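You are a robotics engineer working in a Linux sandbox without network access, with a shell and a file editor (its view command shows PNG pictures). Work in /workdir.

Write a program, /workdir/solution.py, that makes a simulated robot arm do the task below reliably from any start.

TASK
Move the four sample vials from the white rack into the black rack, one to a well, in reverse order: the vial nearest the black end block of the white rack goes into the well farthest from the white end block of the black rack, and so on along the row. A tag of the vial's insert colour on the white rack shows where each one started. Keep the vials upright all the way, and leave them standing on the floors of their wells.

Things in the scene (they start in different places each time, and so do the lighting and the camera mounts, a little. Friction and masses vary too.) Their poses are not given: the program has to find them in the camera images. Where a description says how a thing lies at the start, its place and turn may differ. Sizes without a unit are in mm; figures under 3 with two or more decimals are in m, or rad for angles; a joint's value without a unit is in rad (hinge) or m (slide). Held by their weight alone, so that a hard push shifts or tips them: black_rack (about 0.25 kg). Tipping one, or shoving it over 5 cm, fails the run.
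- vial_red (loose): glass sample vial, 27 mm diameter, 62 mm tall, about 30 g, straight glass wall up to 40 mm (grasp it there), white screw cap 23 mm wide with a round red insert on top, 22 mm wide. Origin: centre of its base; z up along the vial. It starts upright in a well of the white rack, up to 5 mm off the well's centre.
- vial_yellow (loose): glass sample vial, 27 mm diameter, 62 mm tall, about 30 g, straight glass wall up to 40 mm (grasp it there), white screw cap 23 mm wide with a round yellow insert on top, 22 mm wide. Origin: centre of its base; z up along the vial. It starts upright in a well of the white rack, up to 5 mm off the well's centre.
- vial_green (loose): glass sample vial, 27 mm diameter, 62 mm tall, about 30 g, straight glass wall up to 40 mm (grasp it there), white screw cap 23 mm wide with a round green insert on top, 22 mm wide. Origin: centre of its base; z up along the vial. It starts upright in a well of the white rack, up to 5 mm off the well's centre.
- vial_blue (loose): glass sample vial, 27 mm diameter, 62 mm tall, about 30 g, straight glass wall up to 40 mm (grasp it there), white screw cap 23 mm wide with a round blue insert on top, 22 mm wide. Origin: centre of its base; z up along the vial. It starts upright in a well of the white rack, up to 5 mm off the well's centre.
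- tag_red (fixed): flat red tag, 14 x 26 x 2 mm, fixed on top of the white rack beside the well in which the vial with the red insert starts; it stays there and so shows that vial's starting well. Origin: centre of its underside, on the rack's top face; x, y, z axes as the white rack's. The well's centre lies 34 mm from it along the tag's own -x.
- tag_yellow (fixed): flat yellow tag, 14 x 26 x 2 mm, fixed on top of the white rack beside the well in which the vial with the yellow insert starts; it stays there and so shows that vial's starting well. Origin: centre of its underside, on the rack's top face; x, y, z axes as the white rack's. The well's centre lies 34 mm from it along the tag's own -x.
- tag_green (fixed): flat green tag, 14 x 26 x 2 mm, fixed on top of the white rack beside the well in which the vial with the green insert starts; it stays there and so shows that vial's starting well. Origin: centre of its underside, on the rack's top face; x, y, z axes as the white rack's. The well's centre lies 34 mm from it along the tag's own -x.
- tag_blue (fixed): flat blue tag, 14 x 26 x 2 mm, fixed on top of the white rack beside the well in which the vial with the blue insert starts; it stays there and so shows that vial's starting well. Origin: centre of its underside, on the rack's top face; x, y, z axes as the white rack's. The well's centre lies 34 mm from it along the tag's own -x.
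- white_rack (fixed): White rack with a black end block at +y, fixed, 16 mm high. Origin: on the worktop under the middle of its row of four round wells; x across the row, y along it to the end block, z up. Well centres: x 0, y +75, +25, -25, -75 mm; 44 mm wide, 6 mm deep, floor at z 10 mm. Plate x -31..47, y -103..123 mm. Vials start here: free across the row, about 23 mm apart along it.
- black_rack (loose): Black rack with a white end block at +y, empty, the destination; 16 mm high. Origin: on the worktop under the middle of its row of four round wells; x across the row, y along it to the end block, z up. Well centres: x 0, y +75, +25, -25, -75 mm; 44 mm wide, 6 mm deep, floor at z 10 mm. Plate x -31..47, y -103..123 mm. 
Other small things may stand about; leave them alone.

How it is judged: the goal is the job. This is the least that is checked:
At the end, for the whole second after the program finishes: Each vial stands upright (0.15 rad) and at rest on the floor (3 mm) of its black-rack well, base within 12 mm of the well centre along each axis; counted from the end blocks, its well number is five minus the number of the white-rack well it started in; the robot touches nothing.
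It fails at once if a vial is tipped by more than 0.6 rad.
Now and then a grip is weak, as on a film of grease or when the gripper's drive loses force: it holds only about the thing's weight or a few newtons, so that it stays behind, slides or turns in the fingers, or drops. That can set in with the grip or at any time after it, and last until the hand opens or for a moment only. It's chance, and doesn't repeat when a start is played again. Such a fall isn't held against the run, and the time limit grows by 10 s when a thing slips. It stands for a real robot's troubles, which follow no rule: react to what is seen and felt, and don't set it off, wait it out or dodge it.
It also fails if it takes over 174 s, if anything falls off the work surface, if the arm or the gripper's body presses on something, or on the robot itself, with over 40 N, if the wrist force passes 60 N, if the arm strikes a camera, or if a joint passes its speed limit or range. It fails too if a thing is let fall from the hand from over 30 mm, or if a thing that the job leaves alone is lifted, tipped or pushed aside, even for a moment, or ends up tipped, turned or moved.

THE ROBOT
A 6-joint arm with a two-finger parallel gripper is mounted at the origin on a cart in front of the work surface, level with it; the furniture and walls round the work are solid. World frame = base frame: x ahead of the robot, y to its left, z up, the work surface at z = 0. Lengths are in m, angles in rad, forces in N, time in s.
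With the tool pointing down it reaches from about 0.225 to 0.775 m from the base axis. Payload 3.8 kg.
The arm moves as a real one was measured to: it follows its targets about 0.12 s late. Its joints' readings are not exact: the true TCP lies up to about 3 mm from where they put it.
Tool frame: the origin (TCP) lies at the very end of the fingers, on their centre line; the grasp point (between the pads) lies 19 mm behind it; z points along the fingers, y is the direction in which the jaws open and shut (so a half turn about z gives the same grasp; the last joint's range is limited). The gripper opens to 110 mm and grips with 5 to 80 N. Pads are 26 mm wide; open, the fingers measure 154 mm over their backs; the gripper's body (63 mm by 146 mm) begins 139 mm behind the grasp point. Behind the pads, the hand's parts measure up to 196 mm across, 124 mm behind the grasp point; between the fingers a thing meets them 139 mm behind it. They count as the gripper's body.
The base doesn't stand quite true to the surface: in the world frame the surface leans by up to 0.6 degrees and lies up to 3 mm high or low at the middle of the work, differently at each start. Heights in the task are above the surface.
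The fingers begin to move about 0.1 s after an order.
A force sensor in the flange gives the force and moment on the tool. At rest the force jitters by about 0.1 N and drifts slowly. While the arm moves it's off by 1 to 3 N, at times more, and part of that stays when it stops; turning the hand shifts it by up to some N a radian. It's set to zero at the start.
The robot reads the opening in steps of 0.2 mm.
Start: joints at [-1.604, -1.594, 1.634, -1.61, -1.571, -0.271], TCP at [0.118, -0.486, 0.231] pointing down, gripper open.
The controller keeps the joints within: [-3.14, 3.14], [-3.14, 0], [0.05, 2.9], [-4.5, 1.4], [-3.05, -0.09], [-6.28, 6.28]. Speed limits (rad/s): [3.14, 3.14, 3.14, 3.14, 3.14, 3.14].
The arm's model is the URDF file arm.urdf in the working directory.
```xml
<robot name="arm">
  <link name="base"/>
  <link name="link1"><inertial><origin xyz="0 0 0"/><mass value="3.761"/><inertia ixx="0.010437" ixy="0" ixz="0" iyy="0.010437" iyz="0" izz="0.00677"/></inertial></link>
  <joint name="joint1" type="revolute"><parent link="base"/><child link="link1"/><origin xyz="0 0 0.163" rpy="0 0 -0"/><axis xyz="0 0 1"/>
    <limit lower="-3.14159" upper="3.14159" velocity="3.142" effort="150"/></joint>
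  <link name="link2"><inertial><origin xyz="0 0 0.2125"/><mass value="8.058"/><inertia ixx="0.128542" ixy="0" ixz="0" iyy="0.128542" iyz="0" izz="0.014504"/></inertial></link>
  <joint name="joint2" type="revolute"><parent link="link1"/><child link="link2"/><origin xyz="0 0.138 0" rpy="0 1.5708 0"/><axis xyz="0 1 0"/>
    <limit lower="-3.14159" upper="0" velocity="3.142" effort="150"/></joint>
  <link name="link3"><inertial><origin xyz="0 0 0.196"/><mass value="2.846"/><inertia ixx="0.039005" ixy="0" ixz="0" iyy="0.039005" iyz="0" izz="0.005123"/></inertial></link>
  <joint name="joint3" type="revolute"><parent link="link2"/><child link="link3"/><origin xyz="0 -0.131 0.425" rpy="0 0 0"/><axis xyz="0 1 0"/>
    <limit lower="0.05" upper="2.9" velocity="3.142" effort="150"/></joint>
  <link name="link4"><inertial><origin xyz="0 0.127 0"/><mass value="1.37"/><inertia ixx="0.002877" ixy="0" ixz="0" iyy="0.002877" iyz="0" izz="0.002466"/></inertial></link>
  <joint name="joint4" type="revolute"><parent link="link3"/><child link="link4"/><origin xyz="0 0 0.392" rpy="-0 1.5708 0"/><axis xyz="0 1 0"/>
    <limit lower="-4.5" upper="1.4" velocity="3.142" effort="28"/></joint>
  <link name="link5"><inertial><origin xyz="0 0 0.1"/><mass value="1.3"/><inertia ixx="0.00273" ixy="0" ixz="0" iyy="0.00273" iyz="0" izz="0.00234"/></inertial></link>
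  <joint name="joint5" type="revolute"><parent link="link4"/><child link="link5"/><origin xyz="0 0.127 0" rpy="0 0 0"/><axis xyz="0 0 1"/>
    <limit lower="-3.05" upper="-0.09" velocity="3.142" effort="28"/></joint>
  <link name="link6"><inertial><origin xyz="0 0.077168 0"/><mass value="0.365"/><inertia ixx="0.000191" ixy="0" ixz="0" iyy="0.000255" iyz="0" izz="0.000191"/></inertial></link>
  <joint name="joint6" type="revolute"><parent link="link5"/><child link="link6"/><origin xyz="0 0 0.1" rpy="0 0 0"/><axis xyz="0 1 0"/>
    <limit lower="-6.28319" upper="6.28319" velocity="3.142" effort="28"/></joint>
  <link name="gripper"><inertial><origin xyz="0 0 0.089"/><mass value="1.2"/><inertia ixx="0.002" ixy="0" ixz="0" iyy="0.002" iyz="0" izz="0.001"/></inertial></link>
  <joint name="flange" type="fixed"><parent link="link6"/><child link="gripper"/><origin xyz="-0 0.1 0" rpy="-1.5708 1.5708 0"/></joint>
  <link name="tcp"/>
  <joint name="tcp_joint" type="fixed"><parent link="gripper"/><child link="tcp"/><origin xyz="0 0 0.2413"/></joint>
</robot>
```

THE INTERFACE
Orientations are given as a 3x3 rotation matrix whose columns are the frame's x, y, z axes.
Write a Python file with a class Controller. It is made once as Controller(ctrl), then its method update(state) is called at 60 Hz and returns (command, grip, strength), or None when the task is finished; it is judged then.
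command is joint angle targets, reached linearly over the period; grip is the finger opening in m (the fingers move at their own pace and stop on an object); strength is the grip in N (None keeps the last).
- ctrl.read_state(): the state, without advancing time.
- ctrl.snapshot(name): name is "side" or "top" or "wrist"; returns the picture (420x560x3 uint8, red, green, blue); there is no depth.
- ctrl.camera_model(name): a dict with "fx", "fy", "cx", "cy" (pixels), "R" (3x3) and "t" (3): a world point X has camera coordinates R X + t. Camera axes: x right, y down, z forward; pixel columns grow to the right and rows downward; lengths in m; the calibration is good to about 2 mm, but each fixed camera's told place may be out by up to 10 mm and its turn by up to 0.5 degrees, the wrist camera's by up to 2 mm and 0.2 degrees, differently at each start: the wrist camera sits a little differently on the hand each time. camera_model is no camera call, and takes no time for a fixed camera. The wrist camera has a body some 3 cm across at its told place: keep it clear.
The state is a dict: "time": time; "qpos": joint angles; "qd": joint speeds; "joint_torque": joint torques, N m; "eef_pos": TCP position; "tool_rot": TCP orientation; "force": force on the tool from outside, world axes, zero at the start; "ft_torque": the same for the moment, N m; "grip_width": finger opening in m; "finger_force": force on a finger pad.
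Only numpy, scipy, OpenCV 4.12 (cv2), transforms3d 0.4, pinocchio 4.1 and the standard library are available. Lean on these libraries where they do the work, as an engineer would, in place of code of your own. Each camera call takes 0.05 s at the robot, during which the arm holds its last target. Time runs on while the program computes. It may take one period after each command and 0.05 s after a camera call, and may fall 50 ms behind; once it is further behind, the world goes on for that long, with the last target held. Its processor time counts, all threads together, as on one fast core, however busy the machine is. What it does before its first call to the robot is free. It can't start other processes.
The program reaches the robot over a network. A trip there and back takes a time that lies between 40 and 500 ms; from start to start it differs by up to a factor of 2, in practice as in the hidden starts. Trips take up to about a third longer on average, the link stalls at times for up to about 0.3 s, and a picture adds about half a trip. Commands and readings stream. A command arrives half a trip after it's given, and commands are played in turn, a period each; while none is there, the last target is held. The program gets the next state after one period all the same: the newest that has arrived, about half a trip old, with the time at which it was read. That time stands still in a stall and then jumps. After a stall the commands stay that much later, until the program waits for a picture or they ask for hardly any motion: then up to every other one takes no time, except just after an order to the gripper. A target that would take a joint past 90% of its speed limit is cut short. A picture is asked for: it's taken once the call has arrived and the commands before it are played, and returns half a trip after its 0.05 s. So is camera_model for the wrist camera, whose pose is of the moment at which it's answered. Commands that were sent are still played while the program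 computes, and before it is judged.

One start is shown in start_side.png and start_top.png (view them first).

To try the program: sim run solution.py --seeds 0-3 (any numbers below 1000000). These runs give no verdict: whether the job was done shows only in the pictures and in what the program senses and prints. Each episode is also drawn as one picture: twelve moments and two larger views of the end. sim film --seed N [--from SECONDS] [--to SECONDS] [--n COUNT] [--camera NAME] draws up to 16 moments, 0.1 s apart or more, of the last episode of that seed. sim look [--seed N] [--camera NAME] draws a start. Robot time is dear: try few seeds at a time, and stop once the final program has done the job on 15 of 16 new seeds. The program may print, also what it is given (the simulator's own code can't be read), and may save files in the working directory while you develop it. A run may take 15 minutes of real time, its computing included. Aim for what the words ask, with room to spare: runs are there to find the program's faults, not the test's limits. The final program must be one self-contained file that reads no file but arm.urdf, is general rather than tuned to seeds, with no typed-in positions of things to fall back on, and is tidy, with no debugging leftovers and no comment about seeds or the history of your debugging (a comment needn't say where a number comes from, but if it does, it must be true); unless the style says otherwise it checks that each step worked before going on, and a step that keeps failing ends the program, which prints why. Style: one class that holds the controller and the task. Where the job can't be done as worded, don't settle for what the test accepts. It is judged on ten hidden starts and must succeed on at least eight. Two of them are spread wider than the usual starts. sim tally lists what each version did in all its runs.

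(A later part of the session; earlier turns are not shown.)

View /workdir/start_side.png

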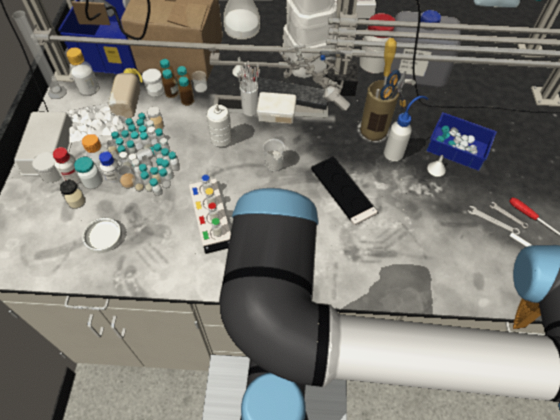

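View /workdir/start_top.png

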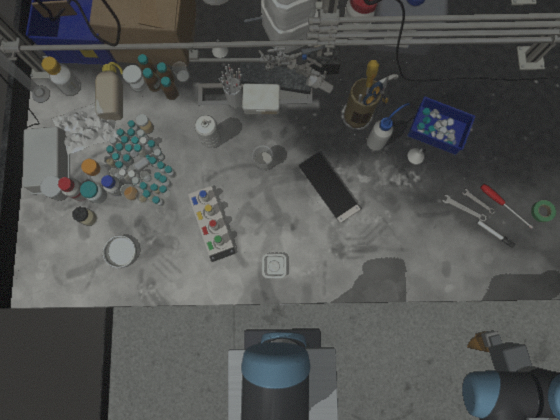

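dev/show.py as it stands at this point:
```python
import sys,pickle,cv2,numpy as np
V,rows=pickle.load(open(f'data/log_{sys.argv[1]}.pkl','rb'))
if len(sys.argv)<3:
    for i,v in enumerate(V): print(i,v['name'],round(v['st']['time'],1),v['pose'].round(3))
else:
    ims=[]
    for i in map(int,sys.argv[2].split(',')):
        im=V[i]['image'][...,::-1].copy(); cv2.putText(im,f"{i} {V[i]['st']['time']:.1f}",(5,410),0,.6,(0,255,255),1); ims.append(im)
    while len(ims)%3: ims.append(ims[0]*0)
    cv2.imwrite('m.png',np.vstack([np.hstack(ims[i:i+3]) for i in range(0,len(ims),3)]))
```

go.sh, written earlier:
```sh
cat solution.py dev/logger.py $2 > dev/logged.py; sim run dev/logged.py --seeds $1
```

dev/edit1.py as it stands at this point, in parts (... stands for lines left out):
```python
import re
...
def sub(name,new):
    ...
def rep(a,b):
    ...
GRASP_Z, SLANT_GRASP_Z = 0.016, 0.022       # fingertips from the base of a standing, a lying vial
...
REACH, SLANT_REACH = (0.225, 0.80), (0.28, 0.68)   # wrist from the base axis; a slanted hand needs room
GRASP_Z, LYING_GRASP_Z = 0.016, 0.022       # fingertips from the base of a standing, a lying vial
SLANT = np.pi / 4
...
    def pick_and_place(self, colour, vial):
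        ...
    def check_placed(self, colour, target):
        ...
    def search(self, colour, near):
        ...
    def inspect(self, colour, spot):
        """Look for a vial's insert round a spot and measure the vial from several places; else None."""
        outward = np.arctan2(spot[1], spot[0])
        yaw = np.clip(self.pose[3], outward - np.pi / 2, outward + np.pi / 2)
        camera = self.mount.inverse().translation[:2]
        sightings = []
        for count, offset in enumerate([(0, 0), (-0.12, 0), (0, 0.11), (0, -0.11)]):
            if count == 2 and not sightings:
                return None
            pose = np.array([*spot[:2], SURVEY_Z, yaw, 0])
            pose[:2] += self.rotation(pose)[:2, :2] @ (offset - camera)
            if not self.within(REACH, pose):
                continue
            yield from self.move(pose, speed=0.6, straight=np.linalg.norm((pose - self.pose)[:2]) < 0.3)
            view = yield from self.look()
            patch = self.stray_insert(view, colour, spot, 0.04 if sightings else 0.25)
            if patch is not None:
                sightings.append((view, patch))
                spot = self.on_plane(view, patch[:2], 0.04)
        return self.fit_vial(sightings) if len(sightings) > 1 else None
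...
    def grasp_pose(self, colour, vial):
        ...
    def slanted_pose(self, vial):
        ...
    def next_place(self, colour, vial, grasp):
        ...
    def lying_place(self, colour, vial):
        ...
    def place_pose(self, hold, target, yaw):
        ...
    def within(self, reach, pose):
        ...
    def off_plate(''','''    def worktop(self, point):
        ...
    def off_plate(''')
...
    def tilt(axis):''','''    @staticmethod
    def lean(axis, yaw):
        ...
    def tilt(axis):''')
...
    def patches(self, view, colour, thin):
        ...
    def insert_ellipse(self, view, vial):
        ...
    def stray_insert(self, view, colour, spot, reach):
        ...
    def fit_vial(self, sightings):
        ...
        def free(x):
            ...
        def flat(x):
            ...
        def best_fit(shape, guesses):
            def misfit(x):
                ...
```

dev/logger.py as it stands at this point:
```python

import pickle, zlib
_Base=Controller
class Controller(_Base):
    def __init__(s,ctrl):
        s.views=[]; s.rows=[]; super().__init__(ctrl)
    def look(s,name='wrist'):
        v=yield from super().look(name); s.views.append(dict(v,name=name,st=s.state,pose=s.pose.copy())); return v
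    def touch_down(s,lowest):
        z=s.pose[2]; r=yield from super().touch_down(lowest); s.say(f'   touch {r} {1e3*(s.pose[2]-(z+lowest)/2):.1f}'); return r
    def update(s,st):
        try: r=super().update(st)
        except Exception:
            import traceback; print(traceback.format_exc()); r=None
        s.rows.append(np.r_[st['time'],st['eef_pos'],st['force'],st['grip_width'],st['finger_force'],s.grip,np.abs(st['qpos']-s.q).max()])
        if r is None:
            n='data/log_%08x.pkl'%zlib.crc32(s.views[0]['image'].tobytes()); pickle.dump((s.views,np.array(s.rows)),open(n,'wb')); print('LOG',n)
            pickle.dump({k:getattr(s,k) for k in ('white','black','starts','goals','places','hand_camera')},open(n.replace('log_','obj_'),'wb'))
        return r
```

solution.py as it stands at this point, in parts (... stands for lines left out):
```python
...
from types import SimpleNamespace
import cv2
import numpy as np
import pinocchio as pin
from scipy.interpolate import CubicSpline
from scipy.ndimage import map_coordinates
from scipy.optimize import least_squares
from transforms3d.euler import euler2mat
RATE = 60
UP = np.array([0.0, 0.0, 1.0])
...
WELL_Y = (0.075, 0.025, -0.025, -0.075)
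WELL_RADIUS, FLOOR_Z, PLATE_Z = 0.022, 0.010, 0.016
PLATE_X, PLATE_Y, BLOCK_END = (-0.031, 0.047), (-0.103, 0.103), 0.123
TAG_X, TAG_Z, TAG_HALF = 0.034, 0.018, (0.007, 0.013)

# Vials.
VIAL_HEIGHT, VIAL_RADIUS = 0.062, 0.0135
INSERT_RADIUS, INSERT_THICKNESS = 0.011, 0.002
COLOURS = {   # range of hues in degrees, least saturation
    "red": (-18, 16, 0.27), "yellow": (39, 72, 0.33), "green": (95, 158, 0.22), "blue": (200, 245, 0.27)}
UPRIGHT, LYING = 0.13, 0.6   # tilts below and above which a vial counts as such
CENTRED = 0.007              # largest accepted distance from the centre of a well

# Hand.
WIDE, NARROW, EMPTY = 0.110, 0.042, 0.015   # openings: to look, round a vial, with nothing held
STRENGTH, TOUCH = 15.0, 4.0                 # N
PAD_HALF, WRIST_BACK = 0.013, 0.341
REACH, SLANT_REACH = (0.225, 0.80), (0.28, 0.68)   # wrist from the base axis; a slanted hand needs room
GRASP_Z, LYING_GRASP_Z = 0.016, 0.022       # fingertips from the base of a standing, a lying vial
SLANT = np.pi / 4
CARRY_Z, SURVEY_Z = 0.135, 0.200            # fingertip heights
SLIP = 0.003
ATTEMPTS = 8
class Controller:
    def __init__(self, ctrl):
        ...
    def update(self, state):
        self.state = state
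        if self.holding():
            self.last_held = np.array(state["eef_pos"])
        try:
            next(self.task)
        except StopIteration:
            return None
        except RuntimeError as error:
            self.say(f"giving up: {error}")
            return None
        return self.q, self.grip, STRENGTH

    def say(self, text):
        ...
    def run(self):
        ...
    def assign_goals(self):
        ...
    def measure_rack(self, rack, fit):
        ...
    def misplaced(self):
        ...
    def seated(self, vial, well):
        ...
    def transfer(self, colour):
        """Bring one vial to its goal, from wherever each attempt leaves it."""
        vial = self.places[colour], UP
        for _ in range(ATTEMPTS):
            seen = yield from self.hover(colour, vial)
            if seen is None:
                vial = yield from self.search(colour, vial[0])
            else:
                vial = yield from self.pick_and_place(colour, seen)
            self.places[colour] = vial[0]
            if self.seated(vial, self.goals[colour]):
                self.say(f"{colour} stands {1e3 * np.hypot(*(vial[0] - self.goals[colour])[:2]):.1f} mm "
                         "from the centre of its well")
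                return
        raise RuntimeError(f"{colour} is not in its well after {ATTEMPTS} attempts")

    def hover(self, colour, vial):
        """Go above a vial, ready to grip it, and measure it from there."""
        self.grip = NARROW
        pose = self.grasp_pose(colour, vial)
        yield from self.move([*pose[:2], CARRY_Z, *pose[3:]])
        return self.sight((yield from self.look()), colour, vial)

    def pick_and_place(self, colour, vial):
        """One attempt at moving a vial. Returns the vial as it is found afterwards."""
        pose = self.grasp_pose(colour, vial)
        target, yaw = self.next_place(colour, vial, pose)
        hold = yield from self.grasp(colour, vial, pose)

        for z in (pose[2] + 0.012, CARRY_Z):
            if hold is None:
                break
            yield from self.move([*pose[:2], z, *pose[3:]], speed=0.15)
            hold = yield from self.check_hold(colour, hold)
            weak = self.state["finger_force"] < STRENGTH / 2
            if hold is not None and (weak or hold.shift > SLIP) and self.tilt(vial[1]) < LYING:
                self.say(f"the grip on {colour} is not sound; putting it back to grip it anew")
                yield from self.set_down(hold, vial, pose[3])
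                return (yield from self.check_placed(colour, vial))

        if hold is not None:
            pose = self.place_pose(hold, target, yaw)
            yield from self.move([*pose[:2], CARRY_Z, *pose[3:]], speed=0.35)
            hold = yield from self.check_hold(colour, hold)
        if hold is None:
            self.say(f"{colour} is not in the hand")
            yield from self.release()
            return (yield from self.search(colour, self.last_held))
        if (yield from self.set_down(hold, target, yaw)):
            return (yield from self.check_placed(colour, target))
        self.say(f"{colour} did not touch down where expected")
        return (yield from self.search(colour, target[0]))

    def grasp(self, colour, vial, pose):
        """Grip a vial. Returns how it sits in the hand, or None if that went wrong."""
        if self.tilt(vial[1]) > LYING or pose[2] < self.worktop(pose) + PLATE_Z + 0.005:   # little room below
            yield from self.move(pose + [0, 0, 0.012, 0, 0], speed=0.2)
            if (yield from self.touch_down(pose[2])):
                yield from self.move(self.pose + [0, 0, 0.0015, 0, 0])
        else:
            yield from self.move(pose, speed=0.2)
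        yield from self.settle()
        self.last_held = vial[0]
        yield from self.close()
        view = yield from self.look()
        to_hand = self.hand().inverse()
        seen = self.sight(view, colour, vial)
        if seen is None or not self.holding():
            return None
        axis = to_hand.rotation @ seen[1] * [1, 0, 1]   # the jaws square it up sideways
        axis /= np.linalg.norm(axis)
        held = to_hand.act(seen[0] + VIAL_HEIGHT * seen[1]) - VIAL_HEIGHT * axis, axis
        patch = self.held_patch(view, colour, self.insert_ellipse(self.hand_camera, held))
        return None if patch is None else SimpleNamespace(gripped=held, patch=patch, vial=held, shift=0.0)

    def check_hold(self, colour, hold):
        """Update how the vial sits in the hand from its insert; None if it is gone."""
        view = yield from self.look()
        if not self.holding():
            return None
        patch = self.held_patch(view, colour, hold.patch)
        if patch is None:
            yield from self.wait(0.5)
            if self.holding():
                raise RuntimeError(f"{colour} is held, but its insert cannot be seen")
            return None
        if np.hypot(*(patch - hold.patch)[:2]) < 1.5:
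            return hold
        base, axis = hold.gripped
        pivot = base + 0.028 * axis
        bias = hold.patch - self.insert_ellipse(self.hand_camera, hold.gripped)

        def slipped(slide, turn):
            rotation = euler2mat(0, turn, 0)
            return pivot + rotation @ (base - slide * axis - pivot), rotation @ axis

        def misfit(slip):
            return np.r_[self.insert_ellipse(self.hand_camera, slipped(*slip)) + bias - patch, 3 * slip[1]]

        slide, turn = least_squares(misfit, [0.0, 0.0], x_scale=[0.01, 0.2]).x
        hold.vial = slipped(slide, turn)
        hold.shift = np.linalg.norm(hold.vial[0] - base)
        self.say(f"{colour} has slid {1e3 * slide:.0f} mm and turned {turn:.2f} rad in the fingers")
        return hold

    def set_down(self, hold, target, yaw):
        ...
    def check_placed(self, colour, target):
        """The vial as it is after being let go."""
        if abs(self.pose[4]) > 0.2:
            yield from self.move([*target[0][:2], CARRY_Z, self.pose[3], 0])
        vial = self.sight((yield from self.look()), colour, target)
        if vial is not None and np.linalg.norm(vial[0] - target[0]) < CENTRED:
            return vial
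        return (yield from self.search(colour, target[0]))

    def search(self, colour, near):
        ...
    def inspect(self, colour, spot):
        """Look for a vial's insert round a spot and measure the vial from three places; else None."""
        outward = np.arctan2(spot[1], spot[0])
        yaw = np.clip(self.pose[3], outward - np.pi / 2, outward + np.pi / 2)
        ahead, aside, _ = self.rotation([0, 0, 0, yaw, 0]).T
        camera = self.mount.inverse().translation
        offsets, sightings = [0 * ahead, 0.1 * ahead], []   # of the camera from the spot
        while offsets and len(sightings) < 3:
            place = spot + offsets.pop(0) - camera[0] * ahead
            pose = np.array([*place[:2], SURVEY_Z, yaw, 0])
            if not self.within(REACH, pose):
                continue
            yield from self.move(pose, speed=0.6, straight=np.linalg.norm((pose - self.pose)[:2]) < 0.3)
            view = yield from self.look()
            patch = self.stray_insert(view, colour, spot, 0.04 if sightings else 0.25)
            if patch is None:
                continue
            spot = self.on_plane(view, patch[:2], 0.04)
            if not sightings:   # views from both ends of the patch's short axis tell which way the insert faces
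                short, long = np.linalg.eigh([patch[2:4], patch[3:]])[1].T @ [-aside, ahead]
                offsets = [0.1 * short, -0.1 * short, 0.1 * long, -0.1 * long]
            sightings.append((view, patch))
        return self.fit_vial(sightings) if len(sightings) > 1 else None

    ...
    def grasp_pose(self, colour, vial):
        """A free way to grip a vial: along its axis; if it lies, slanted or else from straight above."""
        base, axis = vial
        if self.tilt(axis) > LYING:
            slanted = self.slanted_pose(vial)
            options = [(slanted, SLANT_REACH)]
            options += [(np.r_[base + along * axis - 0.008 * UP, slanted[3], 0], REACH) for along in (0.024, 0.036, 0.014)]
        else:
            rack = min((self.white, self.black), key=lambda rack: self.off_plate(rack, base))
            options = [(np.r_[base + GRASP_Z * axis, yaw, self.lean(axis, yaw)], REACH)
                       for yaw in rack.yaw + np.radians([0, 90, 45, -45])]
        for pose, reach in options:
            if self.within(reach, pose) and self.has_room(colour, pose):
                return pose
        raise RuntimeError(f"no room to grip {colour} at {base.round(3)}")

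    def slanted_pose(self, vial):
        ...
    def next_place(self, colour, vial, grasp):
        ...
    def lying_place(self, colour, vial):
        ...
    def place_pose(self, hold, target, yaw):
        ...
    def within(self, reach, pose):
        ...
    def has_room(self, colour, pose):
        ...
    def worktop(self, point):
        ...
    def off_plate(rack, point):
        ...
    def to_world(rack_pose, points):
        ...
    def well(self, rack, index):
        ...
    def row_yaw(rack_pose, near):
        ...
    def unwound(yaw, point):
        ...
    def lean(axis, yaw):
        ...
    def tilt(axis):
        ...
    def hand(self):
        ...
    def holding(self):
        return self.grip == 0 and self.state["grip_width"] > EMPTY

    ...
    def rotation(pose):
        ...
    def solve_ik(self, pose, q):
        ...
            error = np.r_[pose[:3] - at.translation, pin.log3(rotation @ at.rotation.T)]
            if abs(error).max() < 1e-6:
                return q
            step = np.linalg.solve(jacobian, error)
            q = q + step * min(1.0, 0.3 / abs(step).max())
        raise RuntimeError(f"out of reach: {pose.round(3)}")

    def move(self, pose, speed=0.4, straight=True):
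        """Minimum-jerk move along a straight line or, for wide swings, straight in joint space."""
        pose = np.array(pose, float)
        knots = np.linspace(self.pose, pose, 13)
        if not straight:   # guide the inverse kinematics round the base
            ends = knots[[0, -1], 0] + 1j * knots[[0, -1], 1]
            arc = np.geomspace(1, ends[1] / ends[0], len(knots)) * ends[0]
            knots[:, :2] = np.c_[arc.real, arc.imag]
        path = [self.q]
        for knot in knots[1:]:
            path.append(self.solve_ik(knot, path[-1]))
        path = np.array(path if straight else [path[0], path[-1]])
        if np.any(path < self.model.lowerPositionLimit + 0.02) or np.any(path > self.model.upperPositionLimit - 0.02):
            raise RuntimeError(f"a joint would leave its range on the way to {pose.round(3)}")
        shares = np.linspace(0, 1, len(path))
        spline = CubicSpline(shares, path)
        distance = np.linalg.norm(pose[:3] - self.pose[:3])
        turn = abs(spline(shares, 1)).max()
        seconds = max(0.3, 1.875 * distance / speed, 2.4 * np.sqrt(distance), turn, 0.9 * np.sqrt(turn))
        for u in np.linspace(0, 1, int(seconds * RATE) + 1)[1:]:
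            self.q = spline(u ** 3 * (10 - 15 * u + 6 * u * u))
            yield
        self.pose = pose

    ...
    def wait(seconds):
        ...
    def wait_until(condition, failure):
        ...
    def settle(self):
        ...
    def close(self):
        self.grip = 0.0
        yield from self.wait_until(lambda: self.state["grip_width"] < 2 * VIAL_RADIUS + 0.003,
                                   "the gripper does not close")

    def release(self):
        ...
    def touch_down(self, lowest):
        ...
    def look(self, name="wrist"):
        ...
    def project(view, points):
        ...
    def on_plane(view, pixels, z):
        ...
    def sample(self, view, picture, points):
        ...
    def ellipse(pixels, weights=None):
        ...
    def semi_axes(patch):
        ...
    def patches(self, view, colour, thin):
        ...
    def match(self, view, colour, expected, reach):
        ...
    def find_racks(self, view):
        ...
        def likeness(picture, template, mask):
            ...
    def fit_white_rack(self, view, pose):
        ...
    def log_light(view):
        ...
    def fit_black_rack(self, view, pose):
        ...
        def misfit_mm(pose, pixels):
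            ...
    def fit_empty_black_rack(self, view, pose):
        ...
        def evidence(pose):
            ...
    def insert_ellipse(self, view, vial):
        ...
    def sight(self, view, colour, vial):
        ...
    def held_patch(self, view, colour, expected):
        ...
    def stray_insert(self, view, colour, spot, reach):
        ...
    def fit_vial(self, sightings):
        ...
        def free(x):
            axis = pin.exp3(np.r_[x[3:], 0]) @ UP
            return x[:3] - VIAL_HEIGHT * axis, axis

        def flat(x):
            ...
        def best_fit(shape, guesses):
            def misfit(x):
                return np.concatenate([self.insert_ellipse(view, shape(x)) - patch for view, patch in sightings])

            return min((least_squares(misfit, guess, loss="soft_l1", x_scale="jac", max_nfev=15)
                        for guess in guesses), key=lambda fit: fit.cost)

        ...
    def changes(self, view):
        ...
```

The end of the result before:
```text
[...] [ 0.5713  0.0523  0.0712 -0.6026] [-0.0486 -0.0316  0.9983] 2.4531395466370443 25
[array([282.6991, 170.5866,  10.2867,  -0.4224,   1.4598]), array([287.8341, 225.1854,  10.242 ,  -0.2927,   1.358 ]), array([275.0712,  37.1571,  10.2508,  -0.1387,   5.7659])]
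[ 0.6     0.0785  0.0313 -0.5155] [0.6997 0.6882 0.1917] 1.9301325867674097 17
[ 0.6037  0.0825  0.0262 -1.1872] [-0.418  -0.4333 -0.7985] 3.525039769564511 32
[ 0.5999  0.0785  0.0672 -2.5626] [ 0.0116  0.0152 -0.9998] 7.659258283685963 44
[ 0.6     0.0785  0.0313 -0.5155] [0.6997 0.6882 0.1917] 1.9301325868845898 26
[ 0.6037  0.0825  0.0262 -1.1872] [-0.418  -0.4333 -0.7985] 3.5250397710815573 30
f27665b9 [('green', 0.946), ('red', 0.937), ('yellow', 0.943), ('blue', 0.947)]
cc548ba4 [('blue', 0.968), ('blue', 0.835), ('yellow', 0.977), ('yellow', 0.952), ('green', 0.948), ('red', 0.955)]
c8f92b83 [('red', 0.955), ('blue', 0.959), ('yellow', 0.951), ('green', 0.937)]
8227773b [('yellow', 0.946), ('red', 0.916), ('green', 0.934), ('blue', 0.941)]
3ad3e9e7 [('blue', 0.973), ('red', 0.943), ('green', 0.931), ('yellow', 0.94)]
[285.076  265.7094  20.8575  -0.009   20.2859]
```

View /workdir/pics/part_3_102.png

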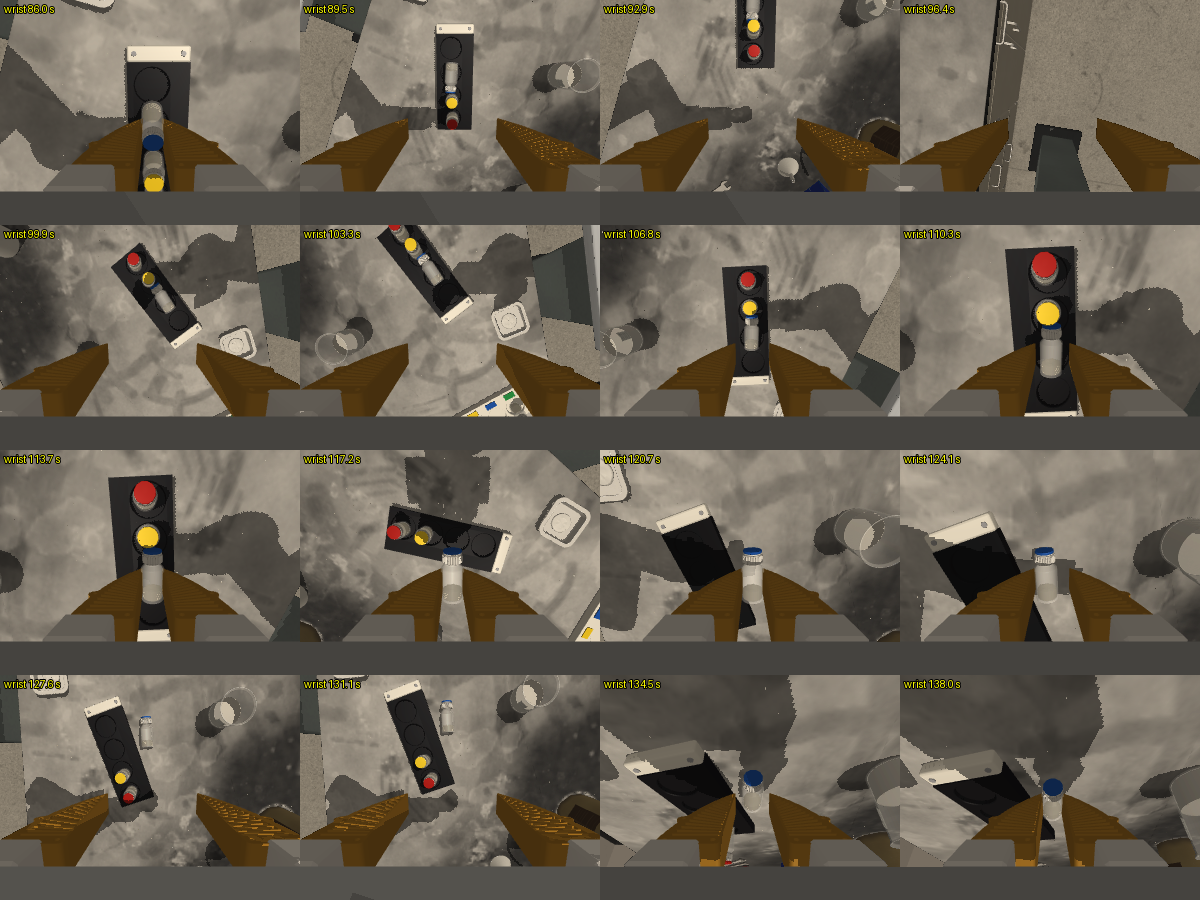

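```bash
cd /workdir; python3 - <<'E'
exec(open('dev/ed.py').read())
rep('UPRIGHT, LYING = 0.13, 0.6 ','UPRIGHT, LYING = 0.18, 0.6 ')
rep('''        if self.holding():
            self.last_held = np.array(state["eef_pos"])
        try:''','''        if self.holding():
            self.last_held = np.array(state["eef_pos"])
        elif self.grip == SHUT:   # empty fingers open at once, so that they cannot ram a fallen vial
            self.grip = NARROW
        try:''')
rep('''WIDE, NARROW, EMPTY = 0.110, 0.042, 0.015   # openings: to look, round a vial, with nothing held
''','''WIDE, NARROW, SHUT = 0.110, 0.042, 0.0      # openings: to look, to pass round a vial, to grip
EMPTY = 0.013                               # fingers closer than this hold nothing
''')
rep('self.grip = 0.0','self.grip = SHUT')
rep('self.grip == 0 and','self.grip == SHUT and')
sub('pick_and_place','''
    def pick_and_place(self, colour, vial):
        """One attempt at moving a vial. Returns the vial as it is found afterwards."""
        pose = self.grasp_pose(colour, vial)
        target, yaw = self.next_place(colour, vial, pose)
        hold = yield from self.grasp(colour, vial, pose)
        for z in (pose[2] + 0.012, CARRY_Z):
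            if hold is None:
                break
            yield from self.move([*pose[:2], z, *pose[3:]], speed=0.18)
            hold = yield from self.check_hold(colour, hold)
            weak = self.state["finger_force"] < STRENGTH / 2
            if hold is not None and (weak or hold.shift > SLIP) and self.tilt(vial[1]) == 0:
                self.say(f"the grip on {colour} is not sound; putting it back to grip it anew")
                target, yaw = vial, pose[3]
                break
        if hold is not None:
            hold = yield from self.carry(colour, hold, target, yaw)
        if hold is None:
            self.say(f"{colour} is not in the hand")
            yield from self.release()
            return (yield from self.search(colour, self.last_held))
        if (yield from self.set_down(hold, target, yaw)):
            return (yield from self.check_placed(colour, target))
        self.say(f"{colour} did not come down as planned")
        return (yield from self.search(colour, target[0]))
''')
rep('''        return None if patch is None else SimpleNamespace(gripped=held, patch=patch, vial=held, shift=0.0)
''','''        if patch is None:
            return None
        if 0 < self.tilt(vial[1]) < LYING and patch[4] / patch[2] < expected[4] / expected[2] - 0.08:
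            self.say(f"{colour} does not lean the way it seemed to")
            return None
        return SimpleNamespace(gripped=held, patch=patch, vial=held, shift=0.0)
''')
rep('''        patch = self.held_patch(view, colour, self.insert_ellipse(self.hand_camera, held))
''','''        expected = self.insert_ellipse(self.hand_camera, held)
        patch = self.held_patch(view, colour, expected)
''')
sub('set_down','''
    def carry(self, colour, hold, target, yaw):
        """Bring the held vial over its target, as low as is safe should it drop, and check it there."""
        pose = self.place_pose(hold, target, yaw)
        base, axis = target
        top = base[2] + VIAL_HEIGHT * axis[2] + VIAL_RADIUS * np.hypot(*axis[:2])
        pose[2] = max(pose[2] + 0.005, top + PAD_HALF * abs(np.sin(pose[4])) - 0.001)
        if self.pose[2] < CARRY_Z:   # it never left its place
            return hold
        yield from self.move([*pose[:2], CARRY_Z, *pose[3:]], speed=0.35)
        yield from self.move(pose, speed=0.2, laden=True)
        return (yield from self.check_hold(colour, hold)) if self.holding() else None

    def set_down(self, hold, target, yaw):
        """Put the held vial down and let go. False if it dropped or met something too high up."""
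        pose = self.place_pose(hold, target, yaw)
        margin = 0.005 + 0.2 * hold.shift
        caught = False
        if self.pose[2] > pose[2] + 0.002:   # otherwise it has slid down onto its target already
            if np.hypot(*(pose - self.pose)[:2]) > 0.002:
                yield from self.move([*pose[:2], self.pose[2], *pose[3:]], laden=True)
            yield from self.move([*pose[:2], min(pose[2] + margin, self.pose[2]), *pose[3:]], speed=0.15, laden=True)
            # A weak grip lets the vial ride up unfelt, so feeling nothing is no fault.
            caught = self.holding() and (yield from self.touch_down(pose[2] - margin)) and self.pose[2] > pose[2] + 0.004
        placed = self.holding() and not caught
        yield from self.release()
        return placed
''')
rep('''        if vial is not None and np.linalg.norm(vial[0] - target[0]) < CENTRED:
''','''        if self.seated(vial, target[0]) or vial is not None and self.tilt(target[1]) > LYING:
''')
rep('''        offsets, sightings = [0 * ahead, 0.1 * ahead], []   # of the camera from the spot
        while offsets and len(sightings) < 3:
''','''        offsets = [0 * ahead, 0.1 * ahead]   # of the camera from the spot
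        sightings, wanted = [], 3
        while offsets and len(sightings) < wanted:
''')
rep('''                short, long = np.linalg.eigh([patch[2:4], patch[3:]])[1].T @ [-aside, ahead]
                offsets = [0.1 * short, -0.1 * short, 0.1 * long, -0.1 * long]
''','''                (minor, major), directions = np.linalg.eigh([patch[2:4], patch[3:]])
                short, long = directions.T @ [-aside, ahead]
                offsets = [0.1 * short, -0.1 * short, 0.1 * long, -0.1 * long]
                wanted = 5 if minor > 0.7 * major else 3   # a small tilt is harder to see
''')
rep('measure the vial from three places','measure the vial from several places')
rep('''            options = [(np.r_[base + GRASP_Z * axis, yaw, self.lean(axis, yaw)], REACH)
                       for yaw in rack.yaw + np.radians([0, 90, 45, -45])]
''','''            # Leaning towards the wrist camera's side, a wrongly judged tilt shows best in the picture.
            yaws = [yaw + np.pi * (self.lean(axis, yaw) > 0) for yaw in rack.yaw + np.radians([0, 90, 45, -45])]
            options = [(np.r_[base + GRASP_Z * axis, yaw, self.lean(axis, yaw)], REACH) for yaw in yaws]
''')
rep('''    def move(self, pose, speed=0.4, straight=True):
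        """Minimum-jerk move along a straight line or, for wide swings, straight in joint space."""
''','''    def move(self, pose, speed=0.4, straight=True, laden=False):
        """Minimum-jerk move along a line or, for wide swings, in joint space. A laden one ends if the vial drops."""
''')
rep('''2.4 * np.sqrt(distance), turn, 0.9 * np.sqrt(turn))
        for u in np.linspace(0, 1, int(seconds * RATE) + 1)[1:]:
            self.q = spline(u ** 3 * (10 - 15 * u + 6 * u * u))
            yield
        self.pose = pose
''','''2.4 * np.sqrt(distance), 0.85 * turn, 0.9 * np.sqrt(turn))
        start = self.pose
        for u in np.linspace(0, 1, int(seconds * RATE) + 1)[1:]:
            if laden and not self.holding():
                return
            share = u ** 3 * (10 - 15 * u + 6 * u * u)
            self.q, self.pose = spline(share), (1 - share) * start + share * pose
            yield
''')
rep('''            axis = pin.exp3(np.r_[x[3:], 0]) @ UP
''','''            axis = pin.exp3(np.r_[x[3:5], 0]) @ UP
''')
rep('''            def misfit(x):
                return np.concatenate([self.insert_ellipse(view, shape(x)) - patch for view, patch in sightings])

            return min((least_squares(misfit, guess, loss="soft_l1", x_scale="jac", max_nfev=15)
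''','''            def misfit(x):   # the last unknown is the rim that blur takes off every patch
                blur = x[-1] * np.array([0, 0, 1, 0, 1])
                gaps = [self.insert_ellipse(view, shape(x)) - blur - patch for view, patch in sightings]
                return np.r_[np.ravel(gaps), x[-1] - 0.5]

            return min((least_squares(misfit, np.r_[guess, 0.5], loss="soft_l1", x_scale="jac", max_nfev=20)
''')
save()
E
sed -i "s/if r is None:/if r is None or (st['time']>170 and len(s.rows)%300==0):/" dev/logger.py
python3 - <<'E'
exec(open('dev/off.py').read())
c,V,r=load('cc548ba4')
for ids in ((10,11,12),(19,20,21)):
  S=[(V[i],c.stray_insert(V[i],'blue',c.goals['blue'],.25)) for i in ids]; print(c.fit_vial(S))
c,V,r=load('2aa8c885'); print(c.fit_vial([(V[i],c.stray_insert(V[i],'red',np.array([.55,.13,0]),.25)) for i in (18,19,20)]))
E
sed -n '/def pick_and_place/,/def search/p' solution.py
```

```text
(array([0.5713, 0.0523, 0.0092]), array([0., 0., 1.]))
(array([0.5566, 0.0358, 0.0194]), array([0.6997, 0.6883, 0.1915]))
(array([0.5282, 0.1265, 0.0122]), array([0.7834, 0.6215, 0.    ]))
    def pick_and_place(self, colour, vial):
        """One attempt at moving a vial. Returns the vial as it is found afterwards."""
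        pose = self.grasp_pose(colour, vial)
        target, yaw = self.next_place(colour, vial, pose)
        hold = yield from self.grasp(colour, vial, pose)
        for z in (pose[2] + 0.012, CARRY_Z):
            if hold is None:
                break
            yield from self.move([*pose[:2], z, *pose[3:]], speed=0.18)
            hold = yield from self.check_hold(colour, hold)
            weak = self.state["finger_force"] < STRENGTH / 2
            if hold is not None and (weak or hold.shift > SLIP) and self.tilt(vial[1]) == 0:
                self.say(f"the grip on {colour} is not sound; putting it back to grip it anew")
                target, yaw = vial, pose[3]
                break
        if hold is not None:
            hold = yield from self.carry(colour, hold, target, yaw)
        if hold is None:
            self.say(f"{colour} is not in the hand")
            yield from self.release()
            return (yield from self.search(colour, self.last_held))
        if (yield from self.set_down(hold, target, yaw)):
            return (yield from self.check_placed(colour, target))
        self.say(f"{colour} did not come down as planned")
        return (yield from self.search(colour, target[0]))

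    def grasp(self, colour, vial, pose):
        """Grip a vial. Returns how it sits in the hand, or None if that went wrong."""
        if self.tilt(vial[1]) > LYING or pose[2] < self.worktop(pose) + PLATE_Z + 0.005:   # little room below
            yield from self.move(pose + [0, 0, 0.012, 0, 0], speed=0.2)
            if (yield from self.touch_down(pose[2])):
                yield from self.move(self.pose + [0, 0, 0.0015, 0, 0])
        else:
            yield from self.move(pose, speed=0.2)
        yield from self.settle()
        self.last_held = vial[0]
        yield from self.close()
        view = yield from self.look()
        to_hand = self.hand().inverse()
        seen = self.sight(view, colour, vial)
        if seen is None or not self.holding():
            return None
        axis = to_hand.rotation @ seen[1] * [1, 0, 1]   # the jaws square it up sideways
        axis /= np.linalg.norm(axis)
        held = to_hand.act(seen[0] + VIAL_HEIGHT * seen[1]) - VIAL_HEIGHT * axis, axis
        expected = self.insert_ellipse(self.hand_camera, held)
        patch = self.held_patch(view, colour, expected)
        if patch is None:
            return None
        if 0 < self.tilt(vial[1]) < LYING and patch[4] / patch[2] < expected[4] / expected[2] - 0.08:
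            self.say(f"{colour} does not lean the way it seemed to")
            return None
        return SimpleNamespace(gripped=held, patch=patch, vial=held, shift=0.0)

    def check_hold(self, colour, hold):
        """Update how the vial sits in the hand from its insert; None if it is gone."""
        view = yield from self.look()
        if not self.holding():
            return None
        patch = self.held_patch(view, colour, hold.patch)
        if patch is None:
            yield from self.wait(0.5)
            if self.holding():
                raise RuntimeError(f"{colour} is held, but its insert cannot be seen")
            return None
        if np.hypot(*(patch - hold.patch)[:2]) < 1.5:
            return hold
        base, axis = hold.gripped
        pivot = base + 0.028 * axis
        bias = hold.patch - self.insert_ellipse(self.hand_camera, hold.gripped)

        def slipped(slide, turn):
            rotation = euler2mat(0, turn, 0)
            return pivot + rotation @ (base - slide * axis - pivot), rotation @ axis

        def misfit(slip):
            return np.r_[self.insert_ellipse(self.hand_camera, slipped(*slip)) + bias - patch, 3 * slip[1]]

        slide, turn = least_squares(misfit, [0.0, 0.0], x_scale=[0.01, 0.2]).x
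        hold.vial = slipped(slide, turn)
        hold.shift = np.linalg.norm(hold.vial[0] - base)
        self.say(f"{colour} has slid {1e3 * slide:.0f} mm and turned {turn:.2f} rad in the fingers")
        return hold

    def carry(self, colour, hold, target, yaw):
        """Bring the held vial over its target, as low as is safe should it drop, and check it there."""
        pose = self.place_pose(hold, target, yaw)
        base, axis = target
        top = base[2] + VIAL_HEIGHT * axis[2] + VIAL_RADIUS * np.hypot(*axis[:2])
        pose[2] = max(pose[2] + 0.005, top + PAD_HALF * abs(np.sin(pose[4])) - 0.001)
        if self.pose[2] < CARRY_Z:   # it never left its place
            return hold
        yield from self.move([*pose[:2], CARRY_Z, *pose[3:]], speed=0.35)
        yield from self.move(pose, speed=0.2, laden=True)
        return (yield from self.check_hold(colour, hold)) if self.holding() else None

    def set_down(self, hold, target, yaw):
        """Put the held vial down and let go. False if it dropped or met something too high up."""
        pose = self.place_pose(hold, target, yaw)
        margin = 0.005 + 0.2 * hold.shift
        caught = False
        if self.pose[2] > pose[2] + 0.002:   # otherwise it has slid down onto its target already
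            if np.hypot(*(pose - self.pose)[:2]) > 0.002:
                yield from self.move([*pose[:2], self.pose[2], *pose[3:]], laden=True)
            yield from self.move([*pose[:2], min(pose[2] + margin, self.pose[2]), *pose[3:]], speed=0.15, laden=True)
            # A weak grip lets the vial ride up unfelt, so feeling nothing is no fault.
            caught = self.holding() and (yield from self.touch_down(pose[2] - margin)) and self.pose[2] > pose[2] + 0.004
        placed = self.holding() and not caught
        yield from self.release()
        return placed

    def check_placed(self, colour, target):
        """The vial as it is after being let go."""
        if abs(self.pose[4]) > 0.2:
            yield from self.move([*target[0][:2], CARRY_Z, self.pose[3], 0])
        vial = self.sight((yield from self.look()), colour, target)
        if self.seated(vial, target[0]) or vial is not None and self.tilt(target[1]) > LYING:
            return vial
        return (yield from self.search(colour, target[0]))

    def search(self, colour, near):
```

```bash
cd /workdir; python3 - <<'E'
exec(open('dev/ed.py').read())
rep('''        if self.pose[2] < CARRY_Z:   # it never left its place''','''        if self.pose[2] < pose[2]:   # it never left its place''')
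rep('''        to_hand = self.hand().inverse()
        seen = self.sight(view, colour, vial)
        if seen is None or not self.holding():
            return None
        axis = to_hand.rotation @ seen[1] * [1, 0, 1]   # the jaws square it up sideways
        axis /= np.linalg.norm(axis)
        held = to_hand.act(seen[0] + VIAL_HEIGHT * seen[1]) - VIAL_HEIGHT * axis, axis
        expected = self.insert_ellipse(self.hand_camera, held)
        patch = self.held_patch(view, colour, expected)
        if patch is None:
            return None
        if 0 < self.tilt(vial[1]) < LYING and patch[4] / patch[2] < expected[4] / expected[2] - 0.08:
            self.say(f"{colour} does not lean the way it seemed to")
            return None
        return SimpleNamespace(gripped=held, patch=patch, vial=held, shift=0.0)
''','''        seen = self.sight(view, colour, vial)
        if seen is None or not self.holding():
            return None
        base, axis = seen
        expected = self.insert_ellipse(view, seen)
        patch = self.held_patch(view, colour, expected)
        if patch is None:
            return None
        to_hand = self.hand().inverse()
        top = to_hand.act(base + VIAL_HEIGHT * axis)
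        if self.tilt(axis) < LYING and patch[4] / patch[2] < expected[4] / expected[2] - 0.08:
            axis = UP   # seen from close by, it does not lean after all
        axis = to_hand.rotation @ axis * [1, 0, 1]   # the jaws square it up sideways
        axis /= np.linalg.norm(axis)
        held = top - VIAL_HEIGHT * axis, axis
        return SimpleNamespace(gripped=held, patch=patch, vial=held, shift=0.0)
''')
rep('''        hold.vial = slipped(slide, turn)
''','''        if abs(turn) < 0.12:   # too small to measure or to matter
            slide, turn = least_squares(lambda slip: misfit([*slip, 0.0]), [slide]).x[0], 0.0
        hold.vial = slipped(slide, turn)
''')
save()
E
cat > dev/drop2.py <<'E'

class Controller(Controller):
    n=0; done=(); cur=None
    def transfer(s,colour):
        s.cur=s.white.colours.index(colour); yield from super().transfer(colour)
    def update(s,st):
        r=super().update(st)
        if r is None: return r
        if s.holding() and s.cur is not None and s.cur not in s.done and st['finger_force']>10:
            p=st['eef_pos']; w=s.off_plate(s.white,p); b=s.off_plate(s.black,p)
            n={0:12*(w<0 and p[2]>.06), 1:12*(b<0 and s.pose[2]<.134 and p[2]>.12), 2:5*(w>.03), 3:12*(b<0 and p[2]<.073)}[s.cur]
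            if n: s.n=int(n); s.done+=(s.cur,); s.say('INDUCED')
        if s.n>0: s.n-=1; return r[0],.029,r[2]
        return r
E
sh dev/go.sh 106-107 dev/drop2.py
```

```text
seed 106: ran (144.73 s, 1.61 s of it while the program computed)
  peaks (forces smoothed over 0.04 s; joint_speed as a share of its limit): {'wrist_N': 35.43, 'joint_speed': 0.7}
  printed:
    [ 11.3 s] order from the end block: yellow, red, blue, green
    [ 17.1 s] INDUCED
    [ 18.1 s] yellow is not in the hand
    [ 27.7 s] found yellow at [ 0.556 -0.147  0.01 ], tilted 0.00 rad
    [ 40.2 s]    touch True 1.1
    [ 42.2 s] yellow stands 0.5 mm from the centre of its well
    [ 48.1 s] red has slid 13 mm and turned 0.00 rad in the fingers
    [ 48.1 s] the grip on red is not sound; putting it back to grip it anew
    [ 58.2 s] INDUCED
    [ 59.6 s] red is not in the hand
    [ 65.8 s] found red at [0.571 0.079 0.031], tilted 1.57 rad
    [ 72.3 s]    touch False -6.0
    [ 84.1 s]    touch True -2.0
    [101.0 s]    touch True 1.1
    [111.9 s] found red at [0.588 0.097 0.013], tilted 0.00 rad
    [111.9 s] red stands 1.1 mm from the centre of its well
    [121.7 s] INDUCED
    [123.4 s] blue has slid 20 mm and turned 0.00 rad in the fingers
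    [126.1 s]    touch True 3.6
    [128.1 s] blue stands 1.1 mm from the centre of its well
    [139.7 s] INDUCED
    [143.2 s] giving up: the arm does not reach its target
    LOG data/log_4e987057.pkl
seed 107: ran (174.85 s, 1.8 s of it while the program computed)
  peaks (forces smoothed over 0.04 s; joint_speed as a share of its limit): {'wrist_N': 34.84, 'joint_speed': 0.7}
  printed:
    [ 11.6 s] order from the end block: green, blue, yellow, red
    [ 17.1 s] INDUCED
    [ 18.1 s] green is not in the hand
    [ 23.7 s] found green at [0.478 0.259 0.06 ], tilted 2.49 rad
    [ 32.8 s]    touch False -6.0
    [ 34.0 s] green is not in the hand
    [ 41.5 s] found green at [0.475 0.367 0.012], tilted 1.57 rad
    [ 47.6 s]    touch False -6.0
    [ 58.4 s]    touch True -1.7
    [ 61.5 s] green stands 5.5 mm from the centre of its well
    [ 71.3 s] INDUCED
    [ 72.6 s] blue is not in the hand
    [ 77.9 s] found blue at [ 0.585 -0.213  0.011], tilted 1.57 rad
    [ 87.1 s]    touch False -6.0
    [ 98.9 s]    touch True 0.8
    [106.8 s]    touch False -6.0
    [121.6 s]    touch True -1.4
    [140.1 s]    touch True 1.3
    [142.1 s] blue stands 0.6 mm from the centre of its well
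    [150.8 s] INDUCED
    [153.3 s] yellow has slid 22 mm and turned 0.00 rad in the fingers
    [156.3 s]    touch True 1.9
    [158.1 s] yellow stands 0.4 mm from the centre of its well
    [169.4 s] INDUCED
    [173.3 s] giving up: the arm does not reach its target
    LOG data/log_a51646d2.pkl
seed 106 drawn, picture: /workdir/pics/film_16_106.png
seed 107 drawn, picture: /workdir/pics/film_16_107.png
2 run
```

```bash
cd /workdir; python3 dev/show.py 4e987057 | sed -n 24,60p;  python3 dev/show.py a51646d2 | sed -n 7,20p; python3 dev/show.py a51646d2 8,9,10,11,12,13; cp m.png m1.png; python3 - <<'E'
exec(open('dev/off.py').read())
c,V,r=load('4e987057')
print(r[(r[:,0]>139.3)&(r[:,0]<142)][::6][:,[0,3,4,5,6,7,8,9]])
E
sim film --seed 106 --from 58 --to 60 --n 8 --camera wrist
```

View /workdir/m1.png

```text
23 wrist 50.1 [ 0.545 -0.205  0.135 -1.78   0.   ]
24 wrist 51.1 [ 0.546 -0.206  0.135 -1.78   0.   ]
25 wrist 53.7 [ 0.546 -0.206  0.026 -1.78   0.   ]
26 wrist 54.7 [ 0.546 -0.206  0.038 -1.78   0.   ]
27 wrist 56.5 [ 0.546 -0.206  0.135 -1.78   0.   ]
28 wrist 59.6 [ 0.588  0.097  0.072 -0.349  0.   ]
29 wrist 62.2 [ 0.653  0.074  0.2   -0.349  0.   ]
30 wrist 64.0 [ 0.488 -0.01   0.2   -0.349  0.   ]
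31 wrist 65.8 [ 0.667  0.074  0.2   -0.349  0.   ]
32 wrist 68.2 [ 0.55   0.07   0.135  0.391 -0.785]
33 wrist 73.6 [ 0.549  0.07   0.031  0.391 -0.785]
34 wrist 74.6 [ 0.549  0.07   0.043  0.391 -0.785]
35 wrist 76.3 [ 0.549  0.07   0.135  0.391 -0.785]
36 wrist 80.9 [ 0.555 -0.155  0.08   1.341  0.784]
37 wrist 86.9 [ 0.555 -0.154  0.135  1.341  0.   ]
38 wrist 90.4 [ 0.557 -0.154  0.135 -1.78   0.   ]
39 wrist 93.0 [ 0.557 -0.156  0.026 -1.78   0.   ]
40 wrist 94.0 [ 0.557 -0.156  0.038 -1.78   0.   ]
41 wrist 95.8 [ 0.557 -0.156  0.135 -1.78   0.   ]
42 wrist 98.4 [ 0.588  0.097  0.072 -0.349 -0.   ]
43 wrist 103.0 [ 0.588  0.097  0.135 -0.349 -0.   ]
44 wrist 104.9 [ 0.653  0.074  0.2   -0.349  0.   ]
45 wrist 106.4 [ 0.617 -0.02   0.2   -0.349  0.   ]
46 wrist 108.3 [ 0.689  0.177  0.2   -0.349  0.   ]
47 wrist 110.0 [ 0.744  0.029  0.2   -0.349  0.   ]
48 wrist 111.9 [ 0.548  0.111  0.2   -0.349  0.   ]
49 wrist 114.8 [ 0.534 -0.252  0.135 -1.78   0.   ]
50 wrist 117.3 [ 0.536 -0.254  0.026 -1.78   0.   ]
51 wrist 118.5 [ 0.536 -0.254  0.038 -1.78   0.   ]
52 wrist 120.2 [ 0.536 -0.254  0.135 -1.78   0.   ]
53 wrist 123.4 [ 0.635  0.08   0.072 -0.349  0.   ]
54 wrist 128.1 [ 0.635  0.08   0.135 -0.349  0.   ]
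55 wrist 130.7 [ 0.524 -0.301  0.135 -1.78   0.   ]
56 wrist 133.3 [ 0.526 -0.301  0.026 -1.78   0.   ]
57 wrist 134.5 [ 0.526 -0.301  0.038 -1.78   0.   ]
58 wrist 136.2 [ 0.526 -0.301  0.135 -1.78   0.   ]
59 wrist 139.6 [ 0.683  0.063  0.072 -0.349  0.   ]
6 wrist 15.4 [ 0.49   0.18   0.024 -0.078  0.   ]
7 wrist 16.4 [ 0.49   0.18   0.036 -0.078  0.   ]
8 wrist 18.1 [ 0.49   0.18   0.135 -0.078  0.   ]
9 wrist 20.8 [ 0.558  0.175  0.2   -0.078  0.   ]
10 wrist 21.9 [ 0.534  0.19   0.2   -0.078  0.   ]
11 wrist 23.7 [ 0.551  0.391  0.2   -0.078  0.   ]
12 wrist 28.9 [0.477 0.274 0.135 4.775 0.   ]
13 wrist 34.0 [0.478 0.274 0.033 4.775 0.   ]
14 wrist 38.5 [0.444 0.333 0.2   2.092 0.   ]
15 wrist 39.8 [0.443 0.263 0.2   2.092 0.   ]
16 wrist 41.5 [0.439 0.459 0.2   2.092 0.   ]
17 wrist 43.4 [ 0.475  0.345  0.135  1.578 -0.785]
18 wrist 48.7 [ 0.477  0.344  0.012  1.578 -0.785]
19 wrist 49.7 [ 0.477  0.344  0.024  1.578 -0.785]
[[139.6583   0.0715   3.7799  -5.4868   0.2392   0.0238  14.9991   0.    ]
 [139.7583   0.0715   3.5278  -5.2818   0.1755   0.0238  14.9991   0.    ]
 [139.875    0.0715   3.6209  -5.1596   0.3344   0.0238  14.9992   0.    ]
 [139.9667   0.0715   3.513   -5.3329   0.3139   0.0238  14.9991   0.    ]
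 [140.075    0.0711   3.4619  -5.4431   0.8601   0.0251   4.1188   0.    ]
 [140.075    0.0711   3.4619  -5.4431   0.8601   0.0251   4.1188   0.    ]
 [140.275    0.0555   4.1242  -7.0926   1.9122   0.0273   0.1815   0.    ]
 [140.35     0.0497  -1.407   -7.0837  31.8158   0.0209  15.0245   0.    ]
 [140.4333   0.0478  -2.73    -7.1573  34.8239   0.0213  15.04     0.    ]
 [140.575    0.0386  -0.6946  -8.4078  32.1173   0.0229  15.022    0.    ]
 [140.675    0.0358  -0.9668  -9.1392  34.9809   0.0233  15.0375   0.    ]
 [140.775    0.0354  -0.712   -9.386   34.8147   0.0233  15.0374   0.    ]
 [140.875    0.0354  -1.3135  -9.2858  35.9214   0.0233  15.0378   0.    ]
 [140.9333   0.0354  -1.3403  -9.3566  35.4447   0.0233  15.0379   0.    ]
 [141.0667   0.0354  -1.3697  -9.2609  35.7526   0.0233  15.0379   0.    ]
 [141.1333   0.0354  -1.4414  -9.5498  35.5286   0.0233  15.0379   0.    ]
 [141.2667   0.0353  -1.2539  -9.4188  35.6742   0.0233  15.0378   0.    ]
 [141.375    0.0353  -1.384   -9.5143  35.6284   0.0233  15.0379   0.    ]
 [141.4833   0.0353  -1.2929  -9.203   35.5417   0.0233  15.0379   0.    ]
 [141.5667   0.0353  -1.5741  -9.4255  35.4093   0.0233  15.0379   0.    ]
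 [141.6417   0.0353  -1.3152  -9.2031  35.7481   0.0233  15.0379   0.    ]
 [141.7333   0.0353  -1.4004  -9.399   35.777    0.0233  15.0378   0.    ]
 [141.875    0.0353  -1.5605  -9.385   35.5983   0.0233  15.0379   0.    ]
 [141.9833   0.0353  -1.3997  -9.2339  35.7096   0.0233  15.0379   0.    ]]
picture: /workdir/pics/part_4_106.png
```

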